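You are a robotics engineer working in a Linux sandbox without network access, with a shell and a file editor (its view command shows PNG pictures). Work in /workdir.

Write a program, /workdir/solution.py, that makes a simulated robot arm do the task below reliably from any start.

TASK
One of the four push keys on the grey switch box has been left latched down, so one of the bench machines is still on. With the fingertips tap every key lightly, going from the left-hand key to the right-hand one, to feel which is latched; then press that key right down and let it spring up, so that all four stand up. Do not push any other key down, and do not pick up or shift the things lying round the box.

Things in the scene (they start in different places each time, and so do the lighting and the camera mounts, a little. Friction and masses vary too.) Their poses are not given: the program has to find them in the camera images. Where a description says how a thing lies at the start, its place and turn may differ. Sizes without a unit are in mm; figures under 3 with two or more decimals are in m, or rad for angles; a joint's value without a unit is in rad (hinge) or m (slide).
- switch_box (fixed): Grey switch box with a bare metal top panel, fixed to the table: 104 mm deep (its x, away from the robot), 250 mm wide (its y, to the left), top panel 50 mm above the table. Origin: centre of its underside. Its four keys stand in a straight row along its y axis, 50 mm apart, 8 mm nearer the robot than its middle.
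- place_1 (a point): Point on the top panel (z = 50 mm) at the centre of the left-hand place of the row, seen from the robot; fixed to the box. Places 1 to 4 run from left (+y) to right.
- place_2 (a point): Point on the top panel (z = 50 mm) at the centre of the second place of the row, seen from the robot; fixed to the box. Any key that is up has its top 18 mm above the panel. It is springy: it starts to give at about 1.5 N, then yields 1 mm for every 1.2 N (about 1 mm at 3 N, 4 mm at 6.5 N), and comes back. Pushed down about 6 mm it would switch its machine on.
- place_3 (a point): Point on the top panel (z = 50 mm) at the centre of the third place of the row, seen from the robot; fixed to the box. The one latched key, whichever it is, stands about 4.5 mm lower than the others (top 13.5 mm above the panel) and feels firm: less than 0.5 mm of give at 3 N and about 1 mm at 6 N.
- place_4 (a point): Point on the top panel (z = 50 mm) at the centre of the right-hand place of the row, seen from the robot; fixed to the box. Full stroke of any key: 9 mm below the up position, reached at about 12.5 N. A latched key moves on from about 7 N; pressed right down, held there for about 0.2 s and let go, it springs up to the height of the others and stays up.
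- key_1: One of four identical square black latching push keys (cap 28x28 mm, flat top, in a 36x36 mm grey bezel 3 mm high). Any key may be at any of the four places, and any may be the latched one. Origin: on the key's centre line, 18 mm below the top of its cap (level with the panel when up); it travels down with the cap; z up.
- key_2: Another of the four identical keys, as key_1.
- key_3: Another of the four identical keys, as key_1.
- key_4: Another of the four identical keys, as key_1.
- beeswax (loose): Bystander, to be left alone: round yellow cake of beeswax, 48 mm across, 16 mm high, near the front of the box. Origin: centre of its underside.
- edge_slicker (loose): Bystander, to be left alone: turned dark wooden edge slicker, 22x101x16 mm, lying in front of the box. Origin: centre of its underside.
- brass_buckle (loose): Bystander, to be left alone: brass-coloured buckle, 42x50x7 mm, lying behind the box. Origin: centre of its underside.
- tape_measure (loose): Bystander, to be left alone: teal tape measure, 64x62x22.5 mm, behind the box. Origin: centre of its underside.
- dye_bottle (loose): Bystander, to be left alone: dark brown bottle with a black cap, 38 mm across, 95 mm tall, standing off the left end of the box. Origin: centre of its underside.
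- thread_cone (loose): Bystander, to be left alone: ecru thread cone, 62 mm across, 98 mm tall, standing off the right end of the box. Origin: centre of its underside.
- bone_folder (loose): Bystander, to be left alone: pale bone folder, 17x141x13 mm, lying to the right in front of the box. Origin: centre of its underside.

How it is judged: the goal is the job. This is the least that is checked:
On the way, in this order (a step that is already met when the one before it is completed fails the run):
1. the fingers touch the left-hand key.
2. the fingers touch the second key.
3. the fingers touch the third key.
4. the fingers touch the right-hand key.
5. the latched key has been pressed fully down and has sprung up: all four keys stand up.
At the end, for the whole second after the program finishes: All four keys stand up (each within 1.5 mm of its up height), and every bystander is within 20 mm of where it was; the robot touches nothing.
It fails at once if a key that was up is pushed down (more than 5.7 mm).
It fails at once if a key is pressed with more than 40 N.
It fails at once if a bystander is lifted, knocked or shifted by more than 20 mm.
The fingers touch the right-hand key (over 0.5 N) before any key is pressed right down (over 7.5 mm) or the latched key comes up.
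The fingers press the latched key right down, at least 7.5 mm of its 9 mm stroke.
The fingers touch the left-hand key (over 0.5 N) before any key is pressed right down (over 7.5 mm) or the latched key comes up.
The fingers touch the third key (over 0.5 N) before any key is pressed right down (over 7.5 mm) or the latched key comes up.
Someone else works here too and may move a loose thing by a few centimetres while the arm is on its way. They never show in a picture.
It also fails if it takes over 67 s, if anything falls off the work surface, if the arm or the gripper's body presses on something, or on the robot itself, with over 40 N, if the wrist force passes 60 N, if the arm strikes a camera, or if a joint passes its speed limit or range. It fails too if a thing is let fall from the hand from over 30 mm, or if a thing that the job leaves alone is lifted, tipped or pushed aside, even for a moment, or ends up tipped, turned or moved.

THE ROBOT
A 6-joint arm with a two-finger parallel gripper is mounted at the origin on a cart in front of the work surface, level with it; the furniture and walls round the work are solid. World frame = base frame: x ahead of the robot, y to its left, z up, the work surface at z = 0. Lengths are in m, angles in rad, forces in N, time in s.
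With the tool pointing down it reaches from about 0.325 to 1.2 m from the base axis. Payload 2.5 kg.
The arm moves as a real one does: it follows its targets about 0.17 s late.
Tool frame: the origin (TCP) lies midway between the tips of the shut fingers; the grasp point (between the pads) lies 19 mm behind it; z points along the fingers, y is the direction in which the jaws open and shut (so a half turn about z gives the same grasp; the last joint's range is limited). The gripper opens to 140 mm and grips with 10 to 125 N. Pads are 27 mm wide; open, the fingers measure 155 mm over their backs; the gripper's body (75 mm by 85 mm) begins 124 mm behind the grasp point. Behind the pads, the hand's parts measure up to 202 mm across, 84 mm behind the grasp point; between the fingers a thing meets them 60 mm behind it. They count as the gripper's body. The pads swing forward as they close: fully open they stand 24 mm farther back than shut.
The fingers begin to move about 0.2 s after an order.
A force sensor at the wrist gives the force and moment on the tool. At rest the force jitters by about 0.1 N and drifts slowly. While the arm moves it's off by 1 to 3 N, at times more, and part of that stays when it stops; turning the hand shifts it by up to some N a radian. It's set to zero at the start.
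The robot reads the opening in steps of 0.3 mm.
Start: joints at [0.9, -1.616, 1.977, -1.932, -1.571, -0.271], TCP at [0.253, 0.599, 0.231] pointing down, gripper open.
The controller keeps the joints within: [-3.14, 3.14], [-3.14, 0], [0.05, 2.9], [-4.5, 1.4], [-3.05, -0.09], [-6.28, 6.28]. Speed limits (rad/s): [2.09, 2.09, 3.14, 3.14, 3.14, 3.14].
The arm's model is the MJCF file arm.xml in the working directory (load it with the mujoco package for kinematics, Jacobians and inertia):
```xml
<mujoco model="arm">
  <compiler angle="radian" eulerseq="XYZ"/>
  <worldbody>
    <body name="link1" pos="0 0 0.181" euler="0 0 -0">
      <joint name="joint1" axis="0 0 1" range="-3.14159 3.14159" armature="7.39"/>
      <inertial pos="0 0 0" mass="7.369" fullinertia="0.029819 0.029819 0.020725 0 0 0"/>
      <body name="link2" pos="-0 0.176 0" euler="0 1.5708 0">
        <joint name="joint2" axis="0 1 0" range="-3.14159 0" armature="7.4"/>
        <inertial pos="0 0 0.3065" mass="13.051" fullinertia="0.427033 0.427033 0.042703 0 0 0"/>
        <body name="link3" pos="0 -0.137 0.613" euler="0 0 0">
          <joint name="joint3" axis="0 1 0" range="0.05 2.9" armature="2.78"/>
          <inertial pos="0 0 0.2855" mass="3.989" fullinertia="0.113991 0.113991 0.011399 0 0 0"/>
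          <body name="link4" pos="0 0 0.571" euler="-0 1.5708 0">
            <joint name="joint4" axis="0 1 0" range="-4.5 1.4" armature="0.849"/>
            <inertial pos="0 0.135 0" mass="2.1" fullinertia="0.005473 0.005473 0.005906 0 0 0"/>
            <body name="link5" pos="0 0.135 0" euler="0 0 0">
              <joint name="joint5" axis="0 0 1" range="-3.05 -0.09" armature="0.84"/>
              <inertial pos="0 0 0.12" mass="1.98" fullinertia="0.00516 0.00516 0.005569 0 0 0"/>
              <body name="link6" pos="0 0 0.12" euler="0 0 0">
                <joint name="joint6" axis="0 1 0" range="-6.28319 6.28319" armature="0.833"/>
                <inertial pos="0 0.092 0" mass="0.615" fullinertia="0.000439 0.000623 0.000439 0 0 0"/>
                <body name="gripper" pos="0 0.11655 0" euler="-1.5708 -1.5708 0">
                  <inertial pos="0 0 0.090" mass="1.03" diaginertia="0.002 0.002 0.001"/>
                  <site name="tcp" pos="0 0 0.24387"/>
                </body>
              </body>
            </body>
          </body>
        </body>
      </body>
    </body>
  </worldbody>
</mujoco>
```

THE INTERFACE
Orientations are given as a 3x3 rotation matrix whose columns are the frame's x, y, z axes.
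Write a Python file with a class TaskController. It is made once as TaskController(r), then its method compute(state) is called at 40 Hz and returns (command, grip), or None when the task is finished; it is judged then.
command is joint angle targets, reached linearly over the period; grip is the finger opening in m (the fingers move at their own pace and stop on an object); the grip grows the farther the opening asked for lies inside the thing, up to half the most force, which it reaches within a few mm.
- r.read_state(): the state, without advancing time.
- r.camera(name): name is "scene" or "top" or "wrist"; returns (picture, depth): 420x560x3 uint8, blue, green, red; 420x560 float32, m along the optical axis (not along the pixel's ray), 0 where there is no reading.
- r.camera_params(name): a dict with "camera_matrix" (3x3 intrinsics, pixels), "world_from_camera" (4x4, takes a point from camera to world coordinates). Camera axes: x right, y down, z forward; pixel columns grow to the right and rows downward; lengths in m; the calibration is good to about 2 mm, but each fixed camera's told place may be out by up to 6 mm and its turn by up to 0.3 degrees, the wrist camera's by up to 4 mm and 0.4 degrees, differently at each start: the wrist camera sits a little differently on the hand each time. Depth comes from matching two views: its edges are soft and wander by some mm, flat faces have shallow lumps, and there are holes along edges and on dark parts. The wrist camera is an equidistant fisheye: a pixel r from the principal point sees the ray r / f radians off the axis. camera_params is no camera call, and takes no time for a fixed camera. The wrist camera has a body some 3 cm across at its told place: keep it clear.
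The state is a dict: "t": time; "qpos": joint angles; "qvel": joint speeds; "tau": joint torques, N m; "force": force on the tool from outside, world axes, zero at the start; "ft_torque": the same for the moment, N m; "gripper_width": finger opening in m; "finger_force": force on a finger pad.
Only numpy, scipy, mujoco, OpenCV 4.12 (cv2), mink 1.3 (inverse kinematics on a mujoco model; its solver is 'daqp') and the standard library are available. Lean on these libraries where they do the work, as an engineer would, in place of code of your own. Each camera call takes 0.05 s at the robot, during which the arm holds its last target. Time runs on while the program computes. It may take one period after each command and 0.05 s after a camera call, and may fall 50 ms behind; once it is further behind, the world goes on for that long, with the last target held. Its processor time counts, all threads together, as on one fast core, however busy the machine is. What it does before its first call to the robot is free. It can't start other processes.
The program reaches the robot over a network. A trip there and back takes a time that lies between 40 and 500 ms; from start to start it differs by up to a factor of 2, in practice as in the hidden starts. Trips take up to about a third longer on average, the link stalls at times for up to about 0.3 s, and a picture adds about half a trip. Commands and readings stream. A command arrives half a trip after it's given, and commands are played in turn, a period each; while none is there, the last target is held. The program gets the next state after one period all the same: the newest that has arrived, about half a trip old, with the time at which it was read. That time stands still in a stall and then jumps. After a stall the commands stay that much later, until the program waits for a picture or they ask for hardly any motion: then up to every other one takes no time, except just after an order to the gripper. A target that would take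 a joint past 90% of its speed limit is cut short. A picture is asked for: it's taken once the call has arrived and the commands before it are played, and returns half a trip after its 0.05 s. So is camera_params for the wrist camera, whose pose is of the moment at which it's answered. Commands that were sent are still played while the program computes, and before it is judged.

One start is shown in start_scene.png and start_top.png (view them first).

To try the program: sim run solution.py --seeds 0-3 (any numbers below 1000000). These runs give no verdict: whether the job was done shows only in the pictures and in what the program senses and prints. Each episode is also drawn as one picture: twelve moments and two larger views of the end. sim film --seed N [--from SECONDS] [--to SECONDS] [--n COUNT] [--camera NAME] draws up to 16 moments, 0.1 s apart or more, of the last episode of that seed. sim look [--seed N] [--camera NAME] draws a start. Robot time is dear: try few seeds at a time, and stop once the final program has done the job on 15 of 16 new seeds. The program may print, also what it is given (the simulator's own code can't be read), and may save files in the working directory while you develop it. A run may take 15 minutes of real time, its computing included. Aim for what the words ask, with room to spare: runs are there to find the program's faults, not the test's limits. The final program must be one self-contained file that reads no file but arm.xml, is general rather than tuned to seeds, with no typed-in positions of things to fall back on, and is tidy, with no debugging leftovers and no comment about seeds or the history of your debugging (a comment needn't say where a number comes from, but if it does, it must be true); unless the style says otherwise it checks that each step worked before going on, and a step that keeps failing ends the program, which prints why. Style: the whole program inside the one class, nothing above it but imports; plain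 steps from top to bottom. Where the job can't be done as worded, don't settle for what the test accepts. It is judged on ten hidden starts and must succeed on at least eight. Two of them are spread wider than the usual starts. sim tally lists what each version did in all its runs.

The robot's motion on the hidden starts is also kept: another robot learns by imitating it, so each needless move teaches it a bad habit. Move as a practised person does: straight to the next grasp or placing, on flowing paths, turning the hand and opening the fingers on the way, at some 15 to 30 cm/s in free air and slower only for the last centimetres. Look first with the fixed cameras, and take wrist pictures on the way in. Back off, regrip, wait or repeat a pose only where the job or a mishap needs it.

View /workdir/start_scene.png

View /workdir/start_top.png

```bash
cd /workdir; ls -la; sim --help; sim run --help; sim look --help; sim film --help; nproc
```

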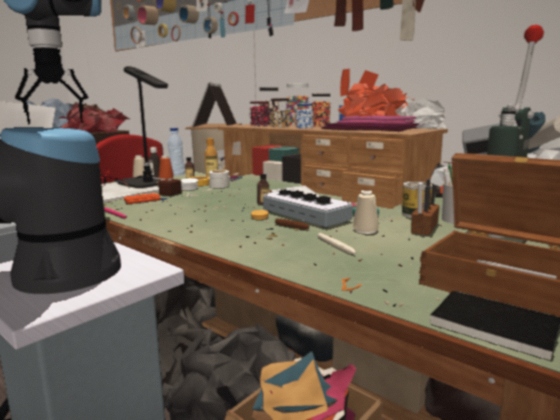

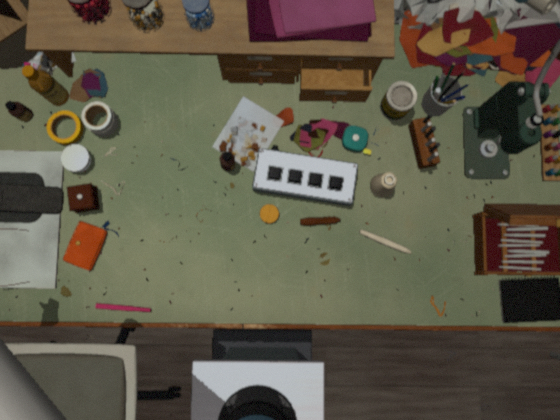

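```text
total 688
drwxr-xr-x  3 agent agent   4096 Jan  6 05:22 .
drwxr-xr-x 23 root  root    4096 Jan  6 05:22 ..
-rw-r--r--  1 agent agent   1916 Jan  1  1970 arm.xml
drwxr-xr-x  2 agent agent   4096 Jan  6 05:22 pics
-rw-r--r--  1 agent agent 320434 Jan  1  1970 start_scene.png
-rw-r--r--  1 agent agent 364316 Jan  1  1970 start_top.png
usage: sim [-h] {run,look,film,tally} ...

positional arguments:
  {run,look,film,tally}

options:
  -h, --help            show this help message and exit
usage: sim run [-h] [--seeds SEEDS] [--film] program

positional arguments:
  program

options:
  -h, --help     show this help message and exit
  --seeds SEEDS
  --film
usage: sim look [-h] [--seed SEED] [--camera CAMERA]

options:
  -h, --help       show this help message and exit
  --seed SEED
  --camera CAMERA
usage: sim film [-h] [--seed SEED] [--from START] [--to STOP] [--n N]
                [--camera CAMERA]

options:
  -h, --help       show this help message and exit
  --seed SEED
  --from START
  --to STOP
  --n N
  --camera CAMERA
4
```

```bash
cd /workdir; mkdir -p data; cat > grab.py <<'E'
import numpy as np, time, pickle, os
class TaskController:
    def __init__(s,r):
        s.r=r
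        d={}
        for c in ['top','scene','wrist']:
            t=r.read_state()['t']
            d[c]=r.camera(c); d[c+'p']=r.camera_params(c)
            print(c,t,r.read_state()['t'])
        d['s']=r.read_state()
        n=len(os.listdir('data'))
        pickle.dump(d,open('data/g%d.pkl'%time.time_ns(),'wb'))
        print(d['s'],d['topp'],d['wristp'],d['scenep'])
    def compute(s,st): return None
E
sim run grab.py --seeds 0-5; ls data pics; sim look --seed 0 --camera wrist
```

```text
seed 0: ran (1.87 s)
  peaks (forces smoothed over 0.04 s; joint_speed as a share of its limit): {'wrist_N': 0.03, 'joint_speed': 0.0}
  printed:
    top 0.0 0.1333
    scene 0.1333 0.2917
    wrist 0.2917 0.5417
    {'t': 0.5417, 'qpos': array([ 0.90000149, -1.61629813,  1.9773977 , -1.93190111, -1.57080016,
           -0.27100037]), 'qvel': array([-2.52978858e-04, -3.97625755e-05,  2.66151713e-05,  2.03762395e-05,
            2.36588325e-04, -2.59577807e-04]), 'tau': array([ 3.50965304e-03, -4.01623078e+01, -4.46735151e+01, -4.26042815e+00,
           -2.45958597e-03, -2.20807892e-03]), 'force': array([-0.02632709,  0.06557894, -0.03302331]), 'ft_torque': array([-0.00203025, -0.00571617, -0.0055287 ]), 'finger_force': 0.0, 'gripper_width': 0.14009999999999997} {'camera_matrix': array([[543.89711313,   0.        , 283.54967086],
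           [  0.        , 543.89711313, 210.96316297],
           [  0.        ,   0.        ,   1.        ]]), 'world_from_camera': array([[ 0.00263802, -0.99068693,  0.13613392,  0.3572756 ],
           [-0.99999449, -0.0028879 , -0.00163812, -0.02153587],
           [ 0.002016  , -0.13612884, -0.99068909,  1.3639669 ],
           [ 0.        ,  0.        ,  0.        ,  1.        ]])} {'camera_matrix': array([[357.60503549,   0.        , 282.15024293],
           [  0.        , 357.60503549, 213.19466037],
           [  0.        ,   0.        ,   1.        ]]), 'world_from_camera': array([[ 9.20956901e-01, -3.80785502e-01, -8.27090531e-02,
             2.72677664e-01],
           [-3.89664328e-01, -9.00141581e-01, -1.94696804e-01,
             6.66441786e-01],
           [-3.12137693e-04,  2.11536133e-01, -9.77370128e-01,
             4.56329207e-01],
           [ 0.00000000e+00,  0.00000000e+00,  0.00000000e+00,
             1.00000000e+00]])} {'camera_matrix': array([[428.51076413,   0.        , 272.14999188],
           [  0.        , 428.51076413, 200.32409884],
           [  0.        ,   0.        ,   1.        ]]), 'world_from_camera': array([[ 0.6646942 , -0.16659179,  0.72830543, -0.31132992],
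           [-0.74643736, -0.10655305,  0.65686964, -0.79921314],
           [-0.03182593, -0.98025182, -0.19517553,  0.28235974],
           [ 0.        ,  0.        ,  0.        ,  1.        ]])}
seed 1: ran (1.72 s)
  peaks (forces smoothed over 0.04 s; joint_speed as a share of its limit): {'wrist_N': 0.03, 'joint_speed': 0.0}
  printed:
    top 0.0 0.1
    scene 0.1 0.225
    wrist 0.225 0.4
    {'t': 0.4, 'qpos': array([ 0.90000125, -1.61629982,  1.97740226, -1.93189799, -1.57079936,
           -0.27099778]), 'qvel': array([-4.98952979e-06,  7.54979994e-04,  1.07581739e-04,  5.97816666e-04,
           -1.50168974e-04, -3.28773428e-05]), 'tau': array([ 1.31925510e-03, -4.01611798e+01, -4.46715452e+01, -4.26122809e+00,
            5.53113752e-03, -3.38204697e-03]), 'force': array([ 0.17207194,  0.01792071, -0.04134094]), 'ft_torque': array([-0.01322184,  0.00681477, -0.01119721]), 'finger_force': 0.0, 'gripper_width': 0.14009999999999997} {'camera_matrix': array([[543.89711313,   0.        , 283.54967086],
           [  0.        , 543.89711313, 210.96316297],
           [  0.        ,   0.        ,   1.        ]]), 'world_from_camera': array([[-0.01920251, -0.99355467,  0.11171565,  0.35705183],
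           [-0.99980561,  0.01858225, -0.00659075, -0.03222646],
           [ 0.00447234, -0.11182049, -0.99371836,  1.35948315],
           [ 0.        ,  0.        ,  0.        ,  1.        ]])} {'camera_matrix': array([[357.60503549,   0.        , 282.15024293],
           [  0.        , 357.60503549, 213.19466037],
           [  0.        ,   0.        ,   1.        ]]), 'world_from_camera': array([[ 9.20956857e-01, -3.80785591e-01, -8.27091313e-02,
             2.72682099e-01],
           [-3.89664432e-01, -9.00141527e-01, -1.94696848e-01,
             6.66439379e-01],
           [-3.12169473e-04,  2.11536204e-01, -9.77370113e-01,
             4.56329510e-01],
           [ 0.00000000e+00,  0.00000000e+00,  0.00000000e+00,
             1.00000000e+00]])} {'camera_matrix': array([[428.51076413,   0.        , 272.14999188],
           [  0.        , 428.51076413, 200.32409884],
           [  0.        ,   0.        ,   1.        ]]), 'world_from_camera': array([[ 0.66601102, -0.15111186,  0.73047554, -0.29515881],
           [-0.74593277, -0.13007344,  0.65319614, -0.7808283 ],
           [-0.00369022, -0.97992148, -0.19934963,  0.28502888],
           [ 0.        ,  0.        ,  0.        ,  1.        ]])}
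seed 2: ran (1.76 s)
  peaks (forces smoothed over 0.04 s; joint_speed as a share of its limit): {'wrist_N': 0.03, 'joint_speed': 0.0}
  printed:
    top 0.0 0.1083
    scene 0.1083 0.2417
    wrist 0.2417 0.4333
    {'t': 0.4333, 'qpos': array([ 0.90000023, -1.61630189,  1.97739852, -1.93189731, -1.5707982 ,
           -0.27100069]), 'qvel': array([ 9.25411223e-05, -5.63709576e-04, -1.60320837e-04, -9.41287128e-05,
           -3.15026544e-04, -5.86430835e-04]), 'tau': array([ 1.16234299e-03, -4.01706330e+01, -4.46690132e+01, -4.26773557e+00,
            5.74691646e-03, -2.34703634e-03]), 'force': array([-0.068891  ,  0.01082209, -0.02237766]), 'ft_torque': array([0.0029792 , 0.00553814, 0.00994387]), 'finger_force': 0.0, 'gripper_width': 0.14009999999999997} {'camera_matrix': array([[543.89711313,   0.        , 283.54967086],
           [  0.        , 543.89711313, 210.96316297],
           [  0.        ,   0.        ,   1.        ]]), 'world_from_camera': array([[-0.02922002, -0.99077235,  0.13234931,  0.34332376],
           [-0.99955039,  0.02985276,  0.00279874, -0.03975103],
           [-0.0067239 , -0.13220803, -0.99119919,  1.38835212],
           [ 0.        ,  0.        ,  0.        ,  1.        ]])} {'camera_matrix': array([[357.60503549,   0.        , 282.15024293],
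           [  0.        , 357.60503549, 213.19466037],
           [  0.        ,   0.        ,   1.        ]]), 'world_from_camera': array([[ 9.20956876e-01, -3.80785536e-01, -8.27091737e-02,
             2.72688050e-01],
           [-3.89664387e-01, -9.00141531e-01, -1.94696916e-01,
             6.66438968e-01],
           [-3.12192913e-04,  2.11536283e-01, -9.77370096e-01,
             4.56329922e-01],
           [ 0.00000000e+00,  0.00000000e+00,  0.00000000e+00,
             1.00000000e+00]])} {'camera_matrix': array([[428.51076413,   0.        , 272.14999188],
           [  0.        , 428.51076413, 200.32409884],
           [  0.        ,   0.        ,   1.        ]]), 'world_from_camera': array([[ 0.66701877, -0.1501148 ,  0.72976126, -0.31599487],
           [-0.74503259, -0.13902069,  0.65238001, -0.79951311],
           [ 0.00352002, -0.97884564, -0.20456983,  0.2909519 ],
           [ 0.        ,  0.        ,  0.        ,  1.        ]])}
seed 3: ran (1.7 s)
  peaks (forces smoothed over 0.04 s; joint_speed as a share of its limit): {'wrist_N': 0.03, 'joint_speed': 0.0}
  printed:
    top 0.0 0.1
    scene 0.1 0.2167
    wrist 0.2167 0.375
    {'t': 0.375, 'qpos': array([ 0.89999941, -1.61629889,  1.97739973, -1.93190319, -1.57080158,
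           -0.27100287]), 'qvel': array([-0.00037946,  0.00012552,  0.00024858,  0.00037573,  0.00035374,
           -0.00010597]), 'tau': array([ 7.27163808e-04, -4.01665908e+01, -4.46783002e+01, -4.26211663e+00,
            4.58362670e-03,  6.75485103e-03]), 'force': array([ 0.01828291, -0.06569017, -0.01588633]), 'ft_torque': array([-0.00071724,  0.00282956,  0.0032892 ]), 'finger_force': 0.0, 'gripper_width': 0.14009999999999997} {'camera_matrix': array([[543.89711313,   0.        , 283.54967086],
           [  0.        , 543.89711313, 210.96316297],
           [  0.        ,   0.        ,   1.        ]]), 'world_from_camera': array([[-0.0124332 , -0.99280404,  0.11910311,  0.35857407],
           [-0.99991409,  0.01283909,  0.00264115, -0.04017715],
           [-0.00415132, -0.11906004, -0.99287838,  1.38326903],
           [ 0.        ,  0.        ,  0.        ,  1.        ]])} {'camera_matrix': array([[357.60503549,   0.        , 282.15024293],
           [  0.        , 357.60503549, 213.19466037],
           [  0.        ,   0.        ,   1.        ]]), 'world_from_camera': array([[ 9.20956889e-01, -3.80785494e-01, -8.27092227e-02,
             2.72680124e-01],
           [-3.89664357e-01, -9.00141511e-01, -1.94697071e-01,
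             6.66439823e-01],
           [-3.12184166e-04,  2.11536445e-01, -9.77370060e-01,
             4.56329289e-01],
           [ 0.00000000e+00,  0.00000000e+00,  0.00000000e+00,
             1.00000000e+00]])} {'camera_matrix': array([[428.51076413,   0.        , 272.14999188],
           [  0.        , 428.51076413, 200.32409884],
           [  0.        ,   0.        ,   1.        ]]), 'world_from_camera': array([[ 0.68301658, -0.12716046,  0.71924861, -0.30644189],
           [-0.7299261 , -0.154407  ,  0.66585762, -0.78783698],
           [ 0.02638626, -0.97979013, -0.19828028,  0.29521591],
           [ 0.        ,  0.        ,  0.        ,  1.        ]])}
seed 4: ran (1.69 s)
  peaks (forces smoothed over 0.04 s; joint_speed as a share of its limit): {'wrist_N': 0.03, 'joint_speed': 0.0}
  printed:
    top 0.0 0.1
    scene 0.1 0.2167
    wrist 0.2167 0.375
    {'t': 0.375, 'qpos': array([ 0.89999992, -1.61630262,  1.97739863, -1.93190019, -1.57079825,
           -0.27099879]), 'qvel': array([-3.77949544e-04, -3.07321298e-04, -6.59205335e-04,  2.45853538e-05,
            3.09952974e-04,  2.02351201e-04]), 'tau': array([ 6.88046945e-04, -4.01656748e+01, -4.46757030e+01, -4.25924104e+00,
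            1.39850780e-03, -5.50105923e-04]), 'force': array([-0.07682692, -0.03307681,  0.0330642 ]), 'ft_torque': array([-0.01313595,  0.00181967,  0.00738991]), 'finger_force': 0.0, 'gripper_width': 0.14009999999999997} {'camera_matrix': array([[543.89711313,   0.        , 283.54967086],
           [  0.        , 543.89711313, 210.96316297],
           [  0.        ,   0.        ,   1.        ]]), 'world_from_camera': array([[-0.03271963, -0.98989119,  0.13800312,  0.35924191],
           [-0.99945481,  0.03179574, -0.00889451, -0.03401974],
           [ 0.00441668, -0.13821891, -0.99039185,  1.35608089],
           [ 0.        ,  0.        ,  0.        ,  1.        ]])} {'camera_matrix': array([[357.60503549,   0.        , 282.15024293],
           [  0.        , 357.60503549, 213.19466037],
           [  0.        ,   0.        ,   1.        ]]), 'world_from_camera': array([[ 9.20956802e-01, -3.80785698e-01, -8.27092578e-02,
             2.72682334e-01],
           [-3.89664563e-01, -9.00141422e-01, -1.94697067e-01,
             6.66439037e-01],
           [-3.12170283e-04,  2.11536455e-01, -9.77370058e-01,
             4.56329537e-01],
           [ 0.00000000e+00,  0.00000000e+00,  0.00000000e+00,
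             1.00000000e+00]])} {'camera_matrix': array([[428.51076413,   0.        , 272.14999188],
           [  0.        , 428.51076413, 200.32409884],
           [  0.        ,   0.        ,   1.        ]]), 'world_from_camera': array([[ 0.66312982, -0.16581002,  0.72990813, -0.29995373],
           [-0.74849075, -0.15278617,  0.64530457, -0.77702733],
           [ 0.0045219 , -0.97425019, -0.22542433,  0.30668382],
           [ 0.        ,  0.        ,  0.        ,  1.        ]])}
seed 5: ran (1.77 s)
  peaks (forces smoothed over 0.04 s; joint_speed as a share of its limit): {'wrist_N': 0.03, 'joint_speed': 0.0}
  printed:
    top 0.0 0.1167
    scene 0.1167 0.25
    wrist 0.25 0.45
    {'t': 0.45, 'qpos': array([ 0.89999948, -1.61630065,  1.97740028, -1.93190107, -1.57079888,
           -0.2709989 ]), 'qvel': array([-5.03789481e-04, -4.81078879e-04,  6.99193972e-04, -6.55255813e-04,
            3.51944940e-05, -7.68068456e-04]), 'tau': array([-5.97534440e-04, -4.01704418e+01, -4.46726454e+01, -4.25619864e+00,
            3.92865083e-03, -3.01087928e-03]), 'force': array([-0.16477041,  0.0191783 ,  0.04321097]), 'ft_torque': array([-0.00579842,  0.00617103, -0.0115275 ]), 'finger_force': 0.0, 'gripper_width': 0.14009999999999997} {'camera_matrix': array([[543.89711313,   0.        , 283.54967086],
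           [  0.        , 543.89711313, 210.96316297],
           [  0.        ,   0.        ,   1.        ]]), 'world_from_camera': array([[-1.97420311e-02, -9.89426068e-01,  1.43688236e-01,
             3.33661031e-01],
           [-9.99804278e-01,  1.93520181e-02, -4.11151262e-03,
            -3.38352091e-02],
           [ 1.28738042e-03, -1.43741283e-01, -9.89614463e-01,
             1.38608909e+00],
           [ 0.00000000e+00,  0.00000000e+00,  0.00000000e+00,
             1.00000000e+00]])} {'camera_matrix': array([[357.60503549,   0.        , 282.15024293],
           [  0.        , 357.60503549, 213.19466037],
           [  0.        ,   0.        ,   1.        ]]), 'world_from_camera': array([[ 9.20956883e-01, -3.80785569e-01, -8.27089483e-02,
             2.72685077e-01],
           [-3.89664372e-01, -9.00141559e-01, -1.94696817e-01,
             6.66440298e-01],
           [-3.12023507e-04,  2.11536104e-01, -9.77370134e-01,
             4.56329763e-01],
           [ 0.00000000e+00,  0.00000000e+00,  0.00000000e+00,
             1.00000000e+00]])} {'camera_matrix': array([[428.51076413,   0.        , 272.14999188],
           [  0.        , 428.51076413, 200.32409884],
           [  0.        ,   0.        ,   1.        ]]), 'world_from_camera': array([[ 0.65785873, -0.14353079,  0.73933808, -0.30442716],
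           [-0.75302157, -0.10784519,  0.64909778, -0.77155336],
           [-0.01343146, -0.98375217, -0.17902868,  0.28362671],
           [ 0.        ,  0.        ,  0.        ,  1.        ]])}
6 run
data:
g1799212952987840842.pkl
g1799212953005290145.pkl
g1799212953049603776.pkl
g1799212953144415014.pkl
g1799212959678779878.pkl
g1799212959715465164.pkl

pics:
picture: /workdir/pics/look_1.png
```

```bash
cd /workdir; cat > v.py <<'E'
import pickle,glob,cv2,numpy as np
rows=[];full=[]
for f in sorted(glob.glob('data/g*.pkl')):
    d=pickle.load(open(f,'rb'))
    im,dp=d['top'];K=d['topp']['camera_matrix'];T=d['topp']['world_from_camera']
    v,u=np.mgrid[:420,:560]
    P=np.stack([(u-K[0,2])/K[0,0]*dp,(v-K[1,2])/K[1,1]*dp,dp],-1)@T[:3,:3].T+T[:3,3]
    h=cv2.applyColorMap(np.clip(P[...,2]/0.12*255+20,0,255).astype(np.uint8),cv2.COLORMAP_JET);h[dp==0]=0
    c=lambda a:cv2.resize(a[100:260,190:430],None,fx=2,fy=2,interpolation=cv2.INTER_CUBIC)
    rows.append(np.hstack([c(im),c(h)]));full.append(im)
cv2.imwrite('a.png',np.hstack([np.vstack(rows[:3]),np.vstack(rows[3:6])]))
cv2.imwrite('b.png',np.vstack([np.hstack(full[:3]),np.hstack(full[3:6])]))
E
python3 v.py
```

View /workdir/a.png

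View /workdir/b.png

View /workdir/pics/look_1.png

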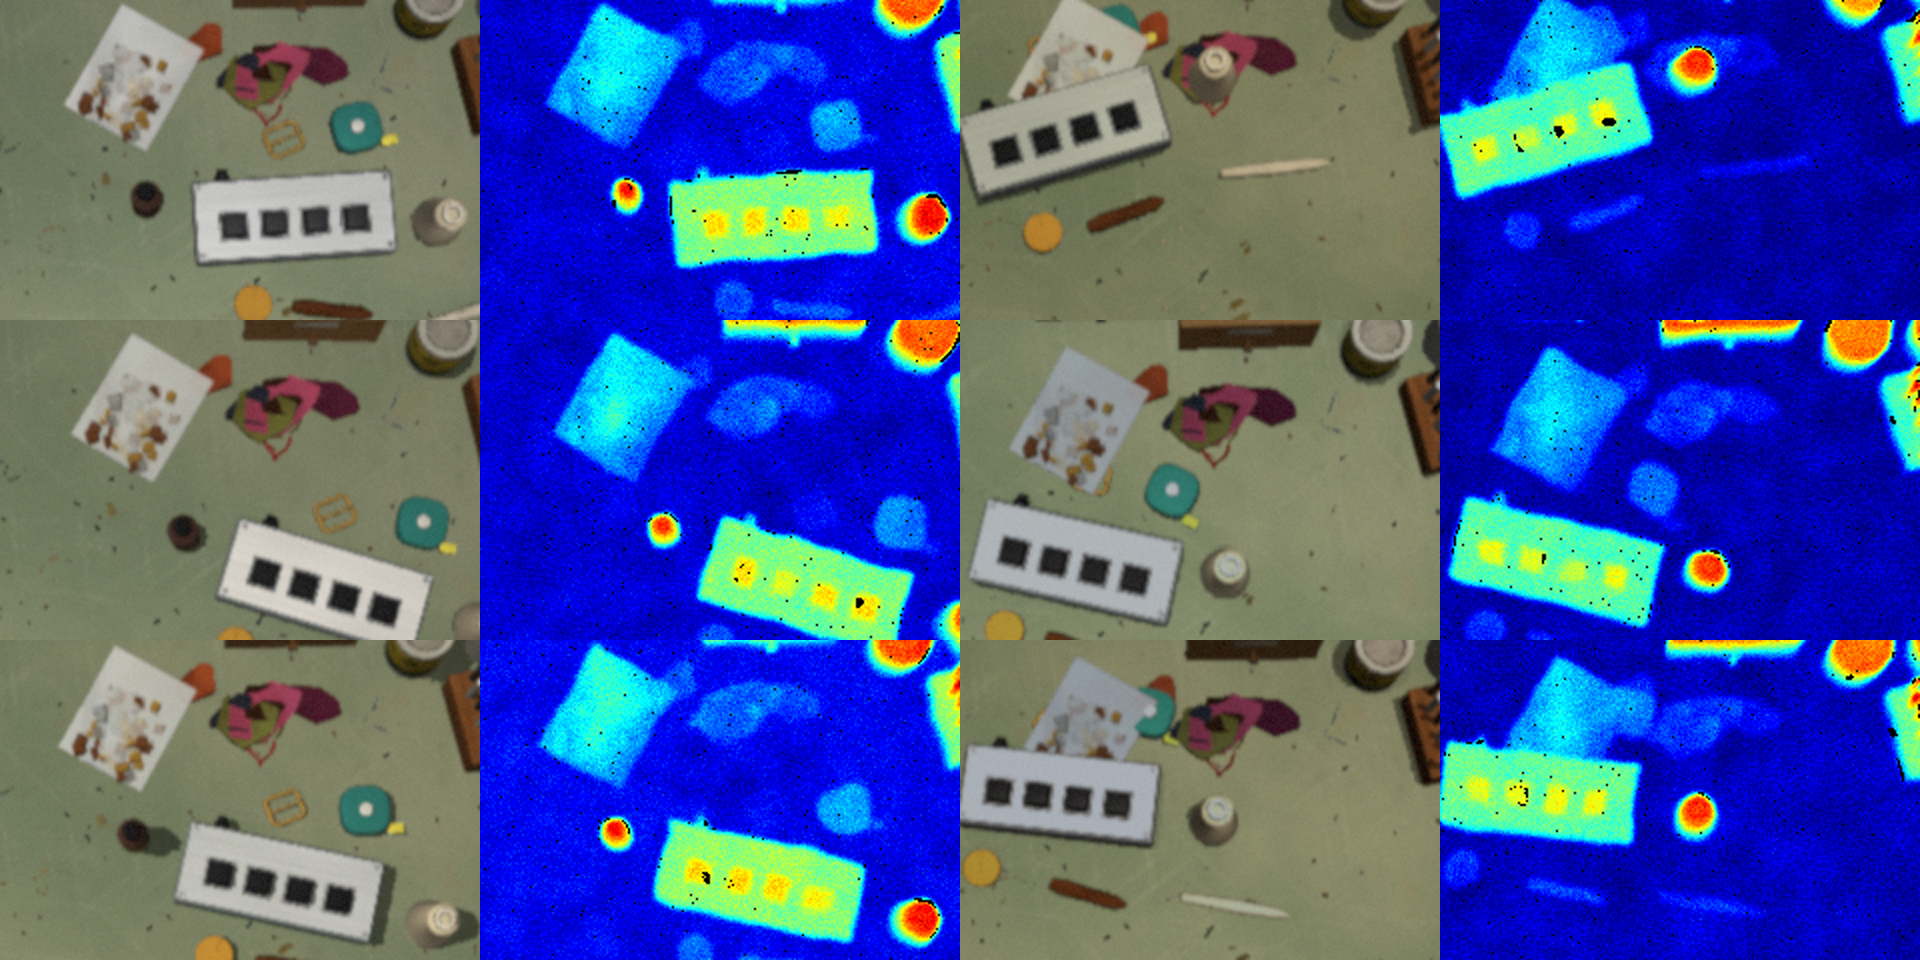

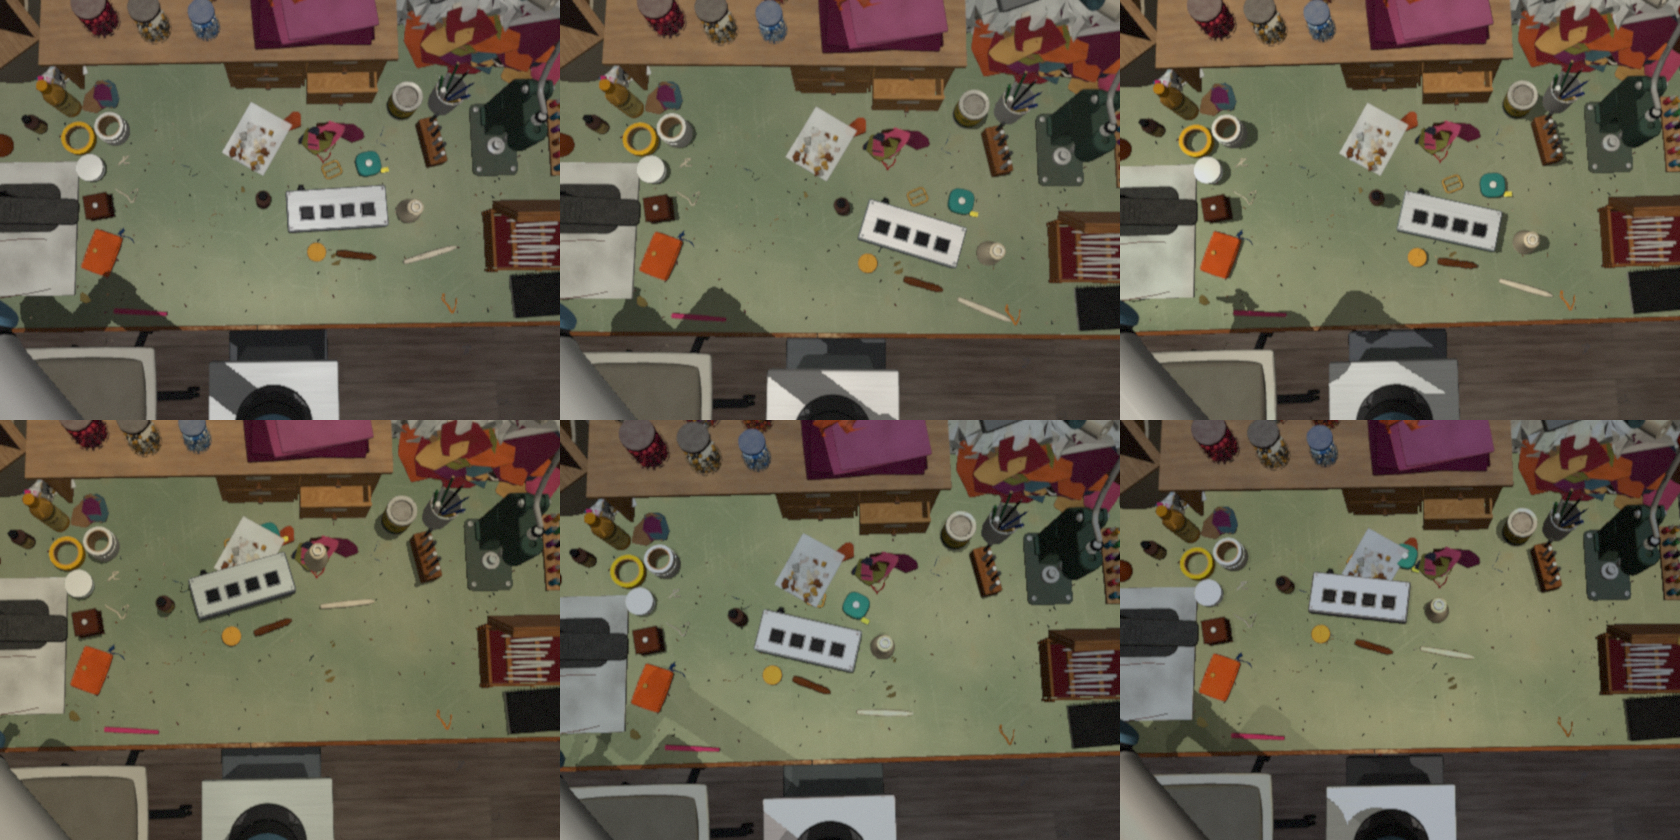

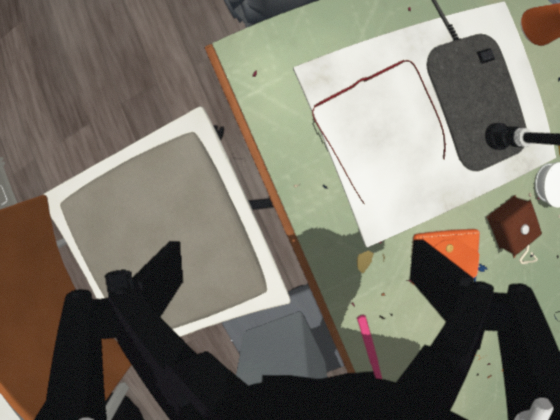

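```bash
cd /workdir; cat > v2.py <<'E'
import pickle,glob,cv2,numpy as np
out=[]
for f in sorted(glob.glob('data/g*.pkl'))[::3]:
  d=pickle.load(open(f,'rb'))
  row=[]
  for c in ['top','scene']:
    im,dp=d[c];K=d[c+'p']['camera_matrix'];T=d[c+'p']['world_from_camera']
    v,u=np.mgrid[:420,:560]
    P=(np.stack([(u-K[0,2])/K[0,0]*dp,(v-K[1,2])/K[1,1]*dp,dp],-1)@T[:3,:3].T+T[:3,3])[dp>0]
    H=np.zeros((260,360),np.float32)
    i=((1.2-P[:,0])/.005).astype(int);j=((0.9-P[:,1])/.005).astype(int);ok=(i>=0)&(i<260)&(j>=0)&(j<360)
    np.maximum.at(H,(i[ok],j[ok]),P[ok,2])
    h=cv2.resize(cv2.applyColorMap(np.clip(H/0.5*255,0,255).astype(np.uint8),cv2.COLORMAP_JET),None,fx=2,fy=2,interpolation=0)
    px=lambda x,y:(int((0.9-y)*400),int((1.2-x)*400))
    for x in np.arange(0,1.2,.2): cv2.line(h,px(x,.9),px(x,-.9),(128,128,128)); cv2.putText(h,'%.1f'%x,px(x,-.8),0,.5,(255,255,255))
    for y in np.arange(-.8,.9,.2): cv2.line(h,px(-.1,y),px(1.2,y),(128,128,128)); cv2.putText(h,'%.1f'%y,px(1.15,y),0,.5,(255,255,255))
    cv2.circle(h,px(.253,.599),5,(255,255,255),-1)
    row.append(h)
    m=(P[:,0]>.36)&(P[:,0]<.7)&(P[:,1]>.2)&(P[:,1]<.8)&(P[:,2]>.18)&(P[:,2]<.7)
    print(c,P[m].min(0),P[m].max(0))
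  out.append(np.hstack(row))
cv2.imwrite('a.png',np.vstack(out))
E
python3 v2.py
```

View /workdir/a.png

```text
top [0.46278886 0.35136665 0.18080184] [0.54903048 0.5723931  0.41159662]
scene [0.36191699 0.35208572 0.18108553] [0.69481957 0.78982545 0.5975342 ]
top [0.4612531  0.36124077 0.1854201 ] [0.53645856 0.53531771 0.40528002]
scene [0.36193255 0.34642034 0.18055292] [0.68101829 0.79579237 0.42578201]
```

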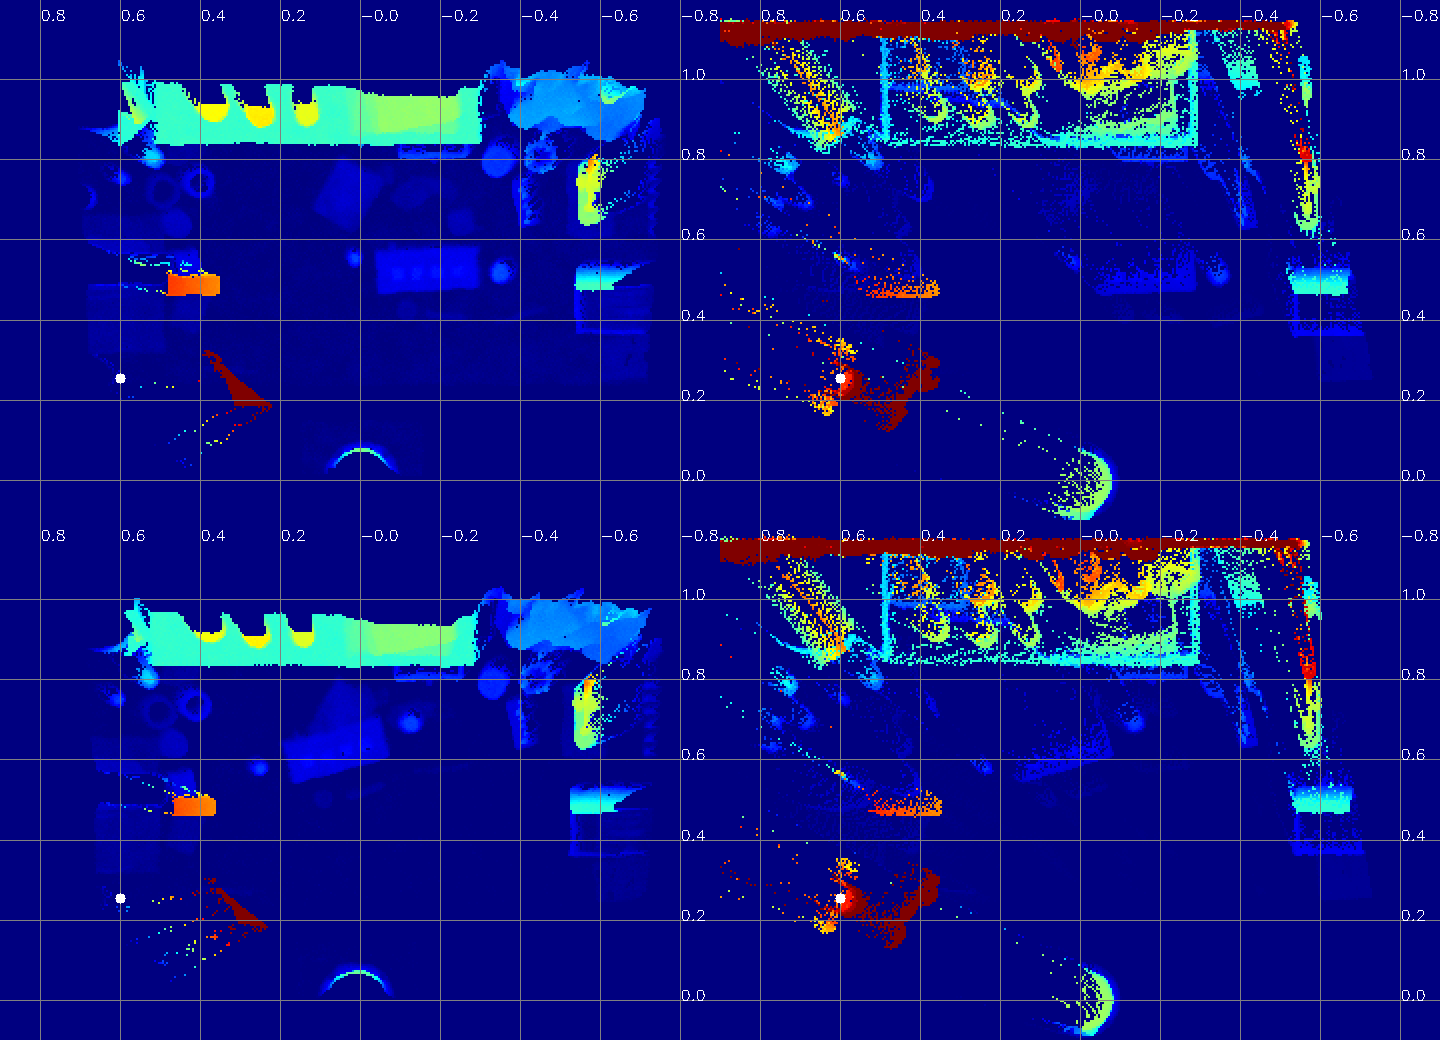

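```bash
cd /workdir; cat > solution.py <<'E'
import cv2
import mink
import mujoco
import numpy as np
from scipy.interpolate import BPoly
from scipy.spatial import cKDTree
from scipy.spatial.transform import Rotation, Slerp


class TaskController:
    """Taps the four keys from left to right, then releases the one that feels latched."""

    DT = 0.025
    # The switch box (m).
    PITCH, CAP = 0.050, 0.028
    UP_TOP = 0.068          # top of a key that is up
    CAP_MIDDLE = 0.0605     # half way up the cap: its outline is centred here from any side
    # The hand, taken as an upright cylinder above the fingertips (m).
    HAND_RADIUS, HAND_HEIGHT, MARGIN = 0.10, 0.45, 0.04

    def __init__(self, r):
        self.r = r
        self.model = mujoco.MjModel.from_xml_path("arm.xml")
        self.data = mujoco.MjData(self.model)
        self.ik = mink.Configuration(self.model)
        self.ik_task = mink.FrameTask("tcp", "site", position_cost=1.0, orientation_cost=1.0)
        self.state = r.read_state()
        self.ik.update(self.state["qpos"])
        self.target, self.turn = self.tool_pose()
        self.steps = self.job()

    def compute(self, state):
        self.state = state
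        try:
            return next(self.steps, None)
        except RuntimeError as why:
            print("Stopped:", why)
            return None

    # ---------------------------------------------------------------- the job

    def job(self):
        # 1. Find the row of keys and the tall things on the way to it.
        picture, depth = self.r.camera("top")
        camera = self.r.camera_params("top")
        below = camera["world_from_camera"]
        middle = below[:2, 3] - below[:2, 2] * below[2, 3] / below[2, 2]
        centre, yaw, score = self.find_row(picture, camera, False, middle, (0.36, 0.56),
                                           np.radians(np.arange(-48, 49, 3)), 0.003)
        print("top", centre, yaw, score)
        obstacles = self.obstacles(depth, camera)
        keys = self.key_places(centre, yaw)
        ahead = np.array([np.cos(yaw), np.sin(yaw), 0.0])
        look = np.r_[keys[0], self.UP_TOP + 0.085] - 0.025 * ahead
        yield from self.sweep(self.route(look, obstacles), 0.28, self.hand_turn(yaw))
        picture, _ = self.r.camera("wrist")
        camera = self.r.camera_params("wrist")
        self.dbg = (picture, camera)
        centre, yaw, score = self.find_row(picture, camera, True, centre, (0.06, 0.135),
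                                           yaw + np.radians(np.arange(-4, 4.1, 0.5)), 0.001)
        print("wrist", centre, yaw, score)
        keys = self.key_places(centre, yaw)
        yield from self.probe(keys)

    # ---------------------------------------------------------------- seeing

    def find_row(self, picture, camera, fisheye, around, reach, yaws, pixel):
        """Best match of four dark squares on a bright panel: (centre, yaw, score)."""
        grey = cv2.cvtColor(picture, cv2.COLOR_BGR2GRAY).astype(np.float32)
        x, y = self.grid((0.028, 0.108), pixel)
        off_key = np.maximum(np.abs(x), np.abs(np.abs(np.abs(y) - self.PITCH) - self.PITCH / 2))
        pattern = np.clip((off_key - self.CAP / 2) / 0.004 + 0.25, 0, 1).astype(np.float32)

        # Redraw the picture as seen from straight above, at the height of the caps.
        size = np.hypot(*reach)
        x, y = self.grid((size, size), pixel)
        world = np.dstack([x + around[0], y + around[1], np.full_like(x, self.CAP_MIDDLE)])
        pose, matrix = camera["world_from_camera"], camera["camera_matrix"]
        ray = (world - pose[:3, 3]) @ pose[:3, :3]
        radius = np.hypot(ray[..., 0], ray[..., 1]) + 1e-9
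        scale = np.arctan2(radius, ray[..., 2]) / radius if fisheye else 1 / ray[..., 2]
        pixels = ray[..., :2] * scale[..., None] * np.diag(matrix)[:2] + matrix[:2, 2]
        plan = cv2.remap(grey, pixels.astype(np.float32), None, cv2.INTER_LINEAR)

        half = np.round(np.array(reach) / pixel).astype(int)
        best = (around, 0.0, -1.0)
        for yaw in yaws:
            turn = Rotation.from_euler("z", yaw).as_matrix()[:2, :2]
            to_plan = np.c_[turn, len(plan) // 2 - turn @ half]
            view = cv2.warpAffine(plan, to_plan, tuple(2 * half + 1),
                                  flags=cv2.INTER_LINEAR | cv2.WARP_INVERSE_MAP)
            _, score, _, at = cv2.minMaxLoc(cv2.matchTemplate(view, pattern, cv2.TM_CCOEFF_NORMED))
            if score > best[2]:
                shift = np.array(at) + np.array(pattern.shape[::-1]) // 2 - half
                best = (around + turn @ shift * pixel, yaw, score)
        return best

    @staticmethod
    def grid(reach, pixel):
        return np.meshgrid(*[pixel * np.arange(-round(r / pixel), round(r / pixel) + 1) for r in reach])

    def key_places(self, centre, yaw):
        """Centres (x, y) of the keys, from left to right."""
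        left = np.array([-np.sin(yaw), np.cos(yaw)])
        return centre + self.PITCH * np.outer([1.5, 0.5, -0.5, -1.5], left)

    def obstacles(self, depth, camera):
        """Points seen by a fixed camera, less the blurred edges and the arm itself."""
        kernel = np.ones((3, 3), np.uint8)
        solid = (depth > 0) & (cv2.morphologyEx(depth, cv2.MORPH_GRADIENT, kernel) < 0.05)
        v, u = np.nonzero(solid)
        rays = np.c_[u, v, np.ones(len(u))] @ np.linalg.inv(camera["camera_matrix"]).T
        pose = camera["world_from_camera"]
        points = (rays * depth[v, u, None]) @ pose[:3, :3].T + pose[:3, 3]
        points = points[(points[:, 2] > 0.11) & (points[:, 2] < self.target[2] + self.HAND_HEIGHT)]
        joints = np.vstack([self.ik.data.xpos, self.target])
        bones = np.linspace(joints[:-1], joints[1:], 20).reshape(-1, 3)
        return points[cKDTree(bones).query(points, distance_upper_bound=0.14)[0] > 0.14]

    # ---------------------------------------------------------------- moving

    def tool_pose(self):
        """Measured position and orientation of the fingertips."""
        self.data.qpos[:] = self.state["qpos"]
        mujoco.mj_kinematics(self.model, self.data)
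        site = self.data.site("tcp")
        return site.xpos.copy(), Rotation.from_matrix(site.xmat.reshape(3, 3))

    def hand_turn(self, yaw):
        """Pointing down, with the jaws along the row and the camera on the far side."""
        return Rotation.from_euler("xz", [np.pi, yaw + np.pi])

    def command(self, position):
        """Joint targets that put the shut fingertips at this position."""
        self.target = np.array(position)
        rotation = mink.SO3.from_matrix(self.turn.as_matrix())
        self.ik_task.set_target(mink.SE3.from_rotation_and_translation(rotation, self.target))
        for _ in range(2):
            velocity = mink.solve_ik(self.ik, [self.ik_task], self.DT, "daqp", damping=1e-8)
            self.ik.integrate_inplace(velocity, self.DT)
        return self.ik.q, 0.0

    def route(self, goal, obstacles):
        """Control points of the shortest bow to the goal that keeps the hand off the obstacles."""
        start = self.target
        tree = cKDTree(np.unique(np.round(obstacles[:, :2], 2), axis=0))
        side = np.cross(goal - start, [0, 0, 1.0])
        side /= np.linalg.norm(side)
        routes = []
        for along in np.arange(0.3, 0.81, 0.1):
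            for bow in np.arange(-0.3, 0.31, 0.02):
                via = start + along * (goal - start) + bow * side
                via[2] = start[2]
                points = np.array([start, via, goal])
                path = BPoly(points[:, None], [0, 1])(np.linspace(0, 1, 40))
                crowding = np.maximum(self.HAND_RADIUS + self.MARGIN - tree.query(path[:, :2])[0], 0)
                cramping = np.maximum(0.37 - np.linalg.norm(path[:, :2], axis=1), 0)
                length = np.linalg.norm(np.diff(path, axis=0), axis=1).sum()
                routes.append((length + 2 * (crowding.sum() + cramping.sum()), points))
        return min(routes, key=lambda route: route[0])[1]

    def sweep(self, points, speed, turn=None):
        """Follows a Bezier curve with a bell-shaped speed, turning the hand on the way."""
        path = BPoly(np.array(points)[:, None], [0, 1])(np.linspace(0, 1, 200))
        run = np.r_[0, np.cumsum(np.linalg.norm(np.diff(path, axis=0), axis=1))]
        ramp = min(0.6, run[-1] / speed)
        ramp = max(ramp, 0.3)
        t = np.arange(self.DT / 2, max(run[-1] / speed + ramp, 2 * ramp), self.DT)
        pace = np.sin(np.pi / 2 * np.minimum(np.minimum(t, t[::-1]) / ramp, 1)) ** 2
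        turning = Slerp([0, 1], Rotation.concatenate([self.turn, self.turn if turn is None else turn]))
        for done in np.minimum(np.cumsum(pace) / pace.sum(), 1):
            self.turn = turning(done)
            yield self.command([np.interp(done * run[-1], run, axis) for axis in path.T])
E
cat > t1.py <<'E'
import pickle,glob,numpy as np,time,cv2
from solution import *
class R:
    def __init__(s,d): s.d=d
    def read_state(s): return s.d['s']
    def camera(s,n): return s.d[n]
    def camera_params(s,n): return s.d[n+'p']
for f in sorted(glob.glob('data/g*.pkl')):
    d=pickle.load(open(f,'rb')); c=TaskController(R(d)); t=time.process_time()
    o=c.route
    def rr(g,ob):
        p=o(g,ob); path=BPoly(p[:,None],[0,1])(np.linspace(0,1,40)); dd,i=cKDTree(ob[:,:2]).query(path[:,:2]);print(p.round(3).tolist(),dd.min(),ob[i[dd.argmin()]]); return p
    c.route=rr
    q=c.compute(d['s']); print('cpu',time.process_time()-t)
    t=time.process_time();qs=[c.compute(d['s'])[0] for i in range(100)];print((time.process_time()-t)/100,qs[-1].round(2),np.abs(np.diff(qs,axis=0)).max(0).round(3)*40)
E
python3 t1.py
```

```text
top [ 0.51643633 -0.16910166] 0.05235987755982989 0.9407427906990051
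[[0.253, 0.599, 0.231], [0.285, 0.378, 0.231], [0.488, -0.096, 0.153]] 0.14467652502167253 [0.46615162 0.35710069 0.37115203]
cpu 0.2948506169999998
0.0015543738799999995 [-0.38 -1.98  2.36 -1.95 -1.57 -3.25] [0.68 0.4  0.32 0.2  0.   1.48]
top [ 0.47859419 -0.18842   ] -0.3141592653589793 0.9403261542320251
[[0.253, 0.599, 0.231], [0.301, 0.38, 0.231], [0.478, -0.109, 0.153]] 0.1493175227703689 [0.47394601 0.36335382 0.37135172]
cpu 0.3339143280000001
0.0014320741099999989 [-0.39 -1.99  2.37 -1.94 -1.57 -2.94] [0.72 0.36 0.32 0.2  0.   1.32]
top [ 0.4860533  -0.14863617] -0.2617993877991494 0.9243166446685791
[[0.253, 0.599, 0.231], [0.284, 0.385, 0.231], [0.481, -0.07, 0.153]] 0.14979937624574435 [0.4711523  0.36157094 0.37883234]
cpu 0.3252350810000002
0.0014353916999999994 [-0.37 -1.97  2.36 -1.97 -1.57 -3.03] [0.68 0.4  0.36 0.2  0.   1.36]
top [0.61373558 0.05801696] 0.2617993877991494 0.9575522541999817
[[0.253, 0.599, 0.231], [0.245, 0.25, 0.231], [0.57, 0.124, 0.153]] 0.14438425338154026 [0.4630861  0.36624309 0.36856018]
cpu 0.3095277540000003
0.001442564420000001 [-0.08 -1.7   2.2  -2.07 -1.57 -3.43] [0.64 0.44 0.36 0.24 0.   1.64]
top [0.51333096 0.04389648] -0.2617993877991494 0.9557704925537109
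[[0.253, 0.599, 0.231], [0.283, 0.247, 0.231], [0.509, 0.123, 0.153]] 0.14296530371610888 [0.46433605 0.35992934 0.36273864]
cpu 0.3562278569999999
0.0014315296799999988 [-0.1  -1.79  2.27 -2.05 -1.57 -2.98] [0.64 0.4  0.36 0.28 0.   1.48]
top [0.60980058 0.07017983] -0.10471975511965978 0.9431224465370178
[[0.253, 0.599, 0.231], [0.281, 0.196, 0.231], [0.593, 0.147, 0.153]] 0.13599337528722638 [0.4666805  0.35835928 0.3649952 ]
cpu 0.32653737399999994
0.001391622859999999 [-0.04 -1.65  2.15 -2.07 -1.57 -3.03] [0.64 0.48 0.36 0.24 0.   1.48]
```

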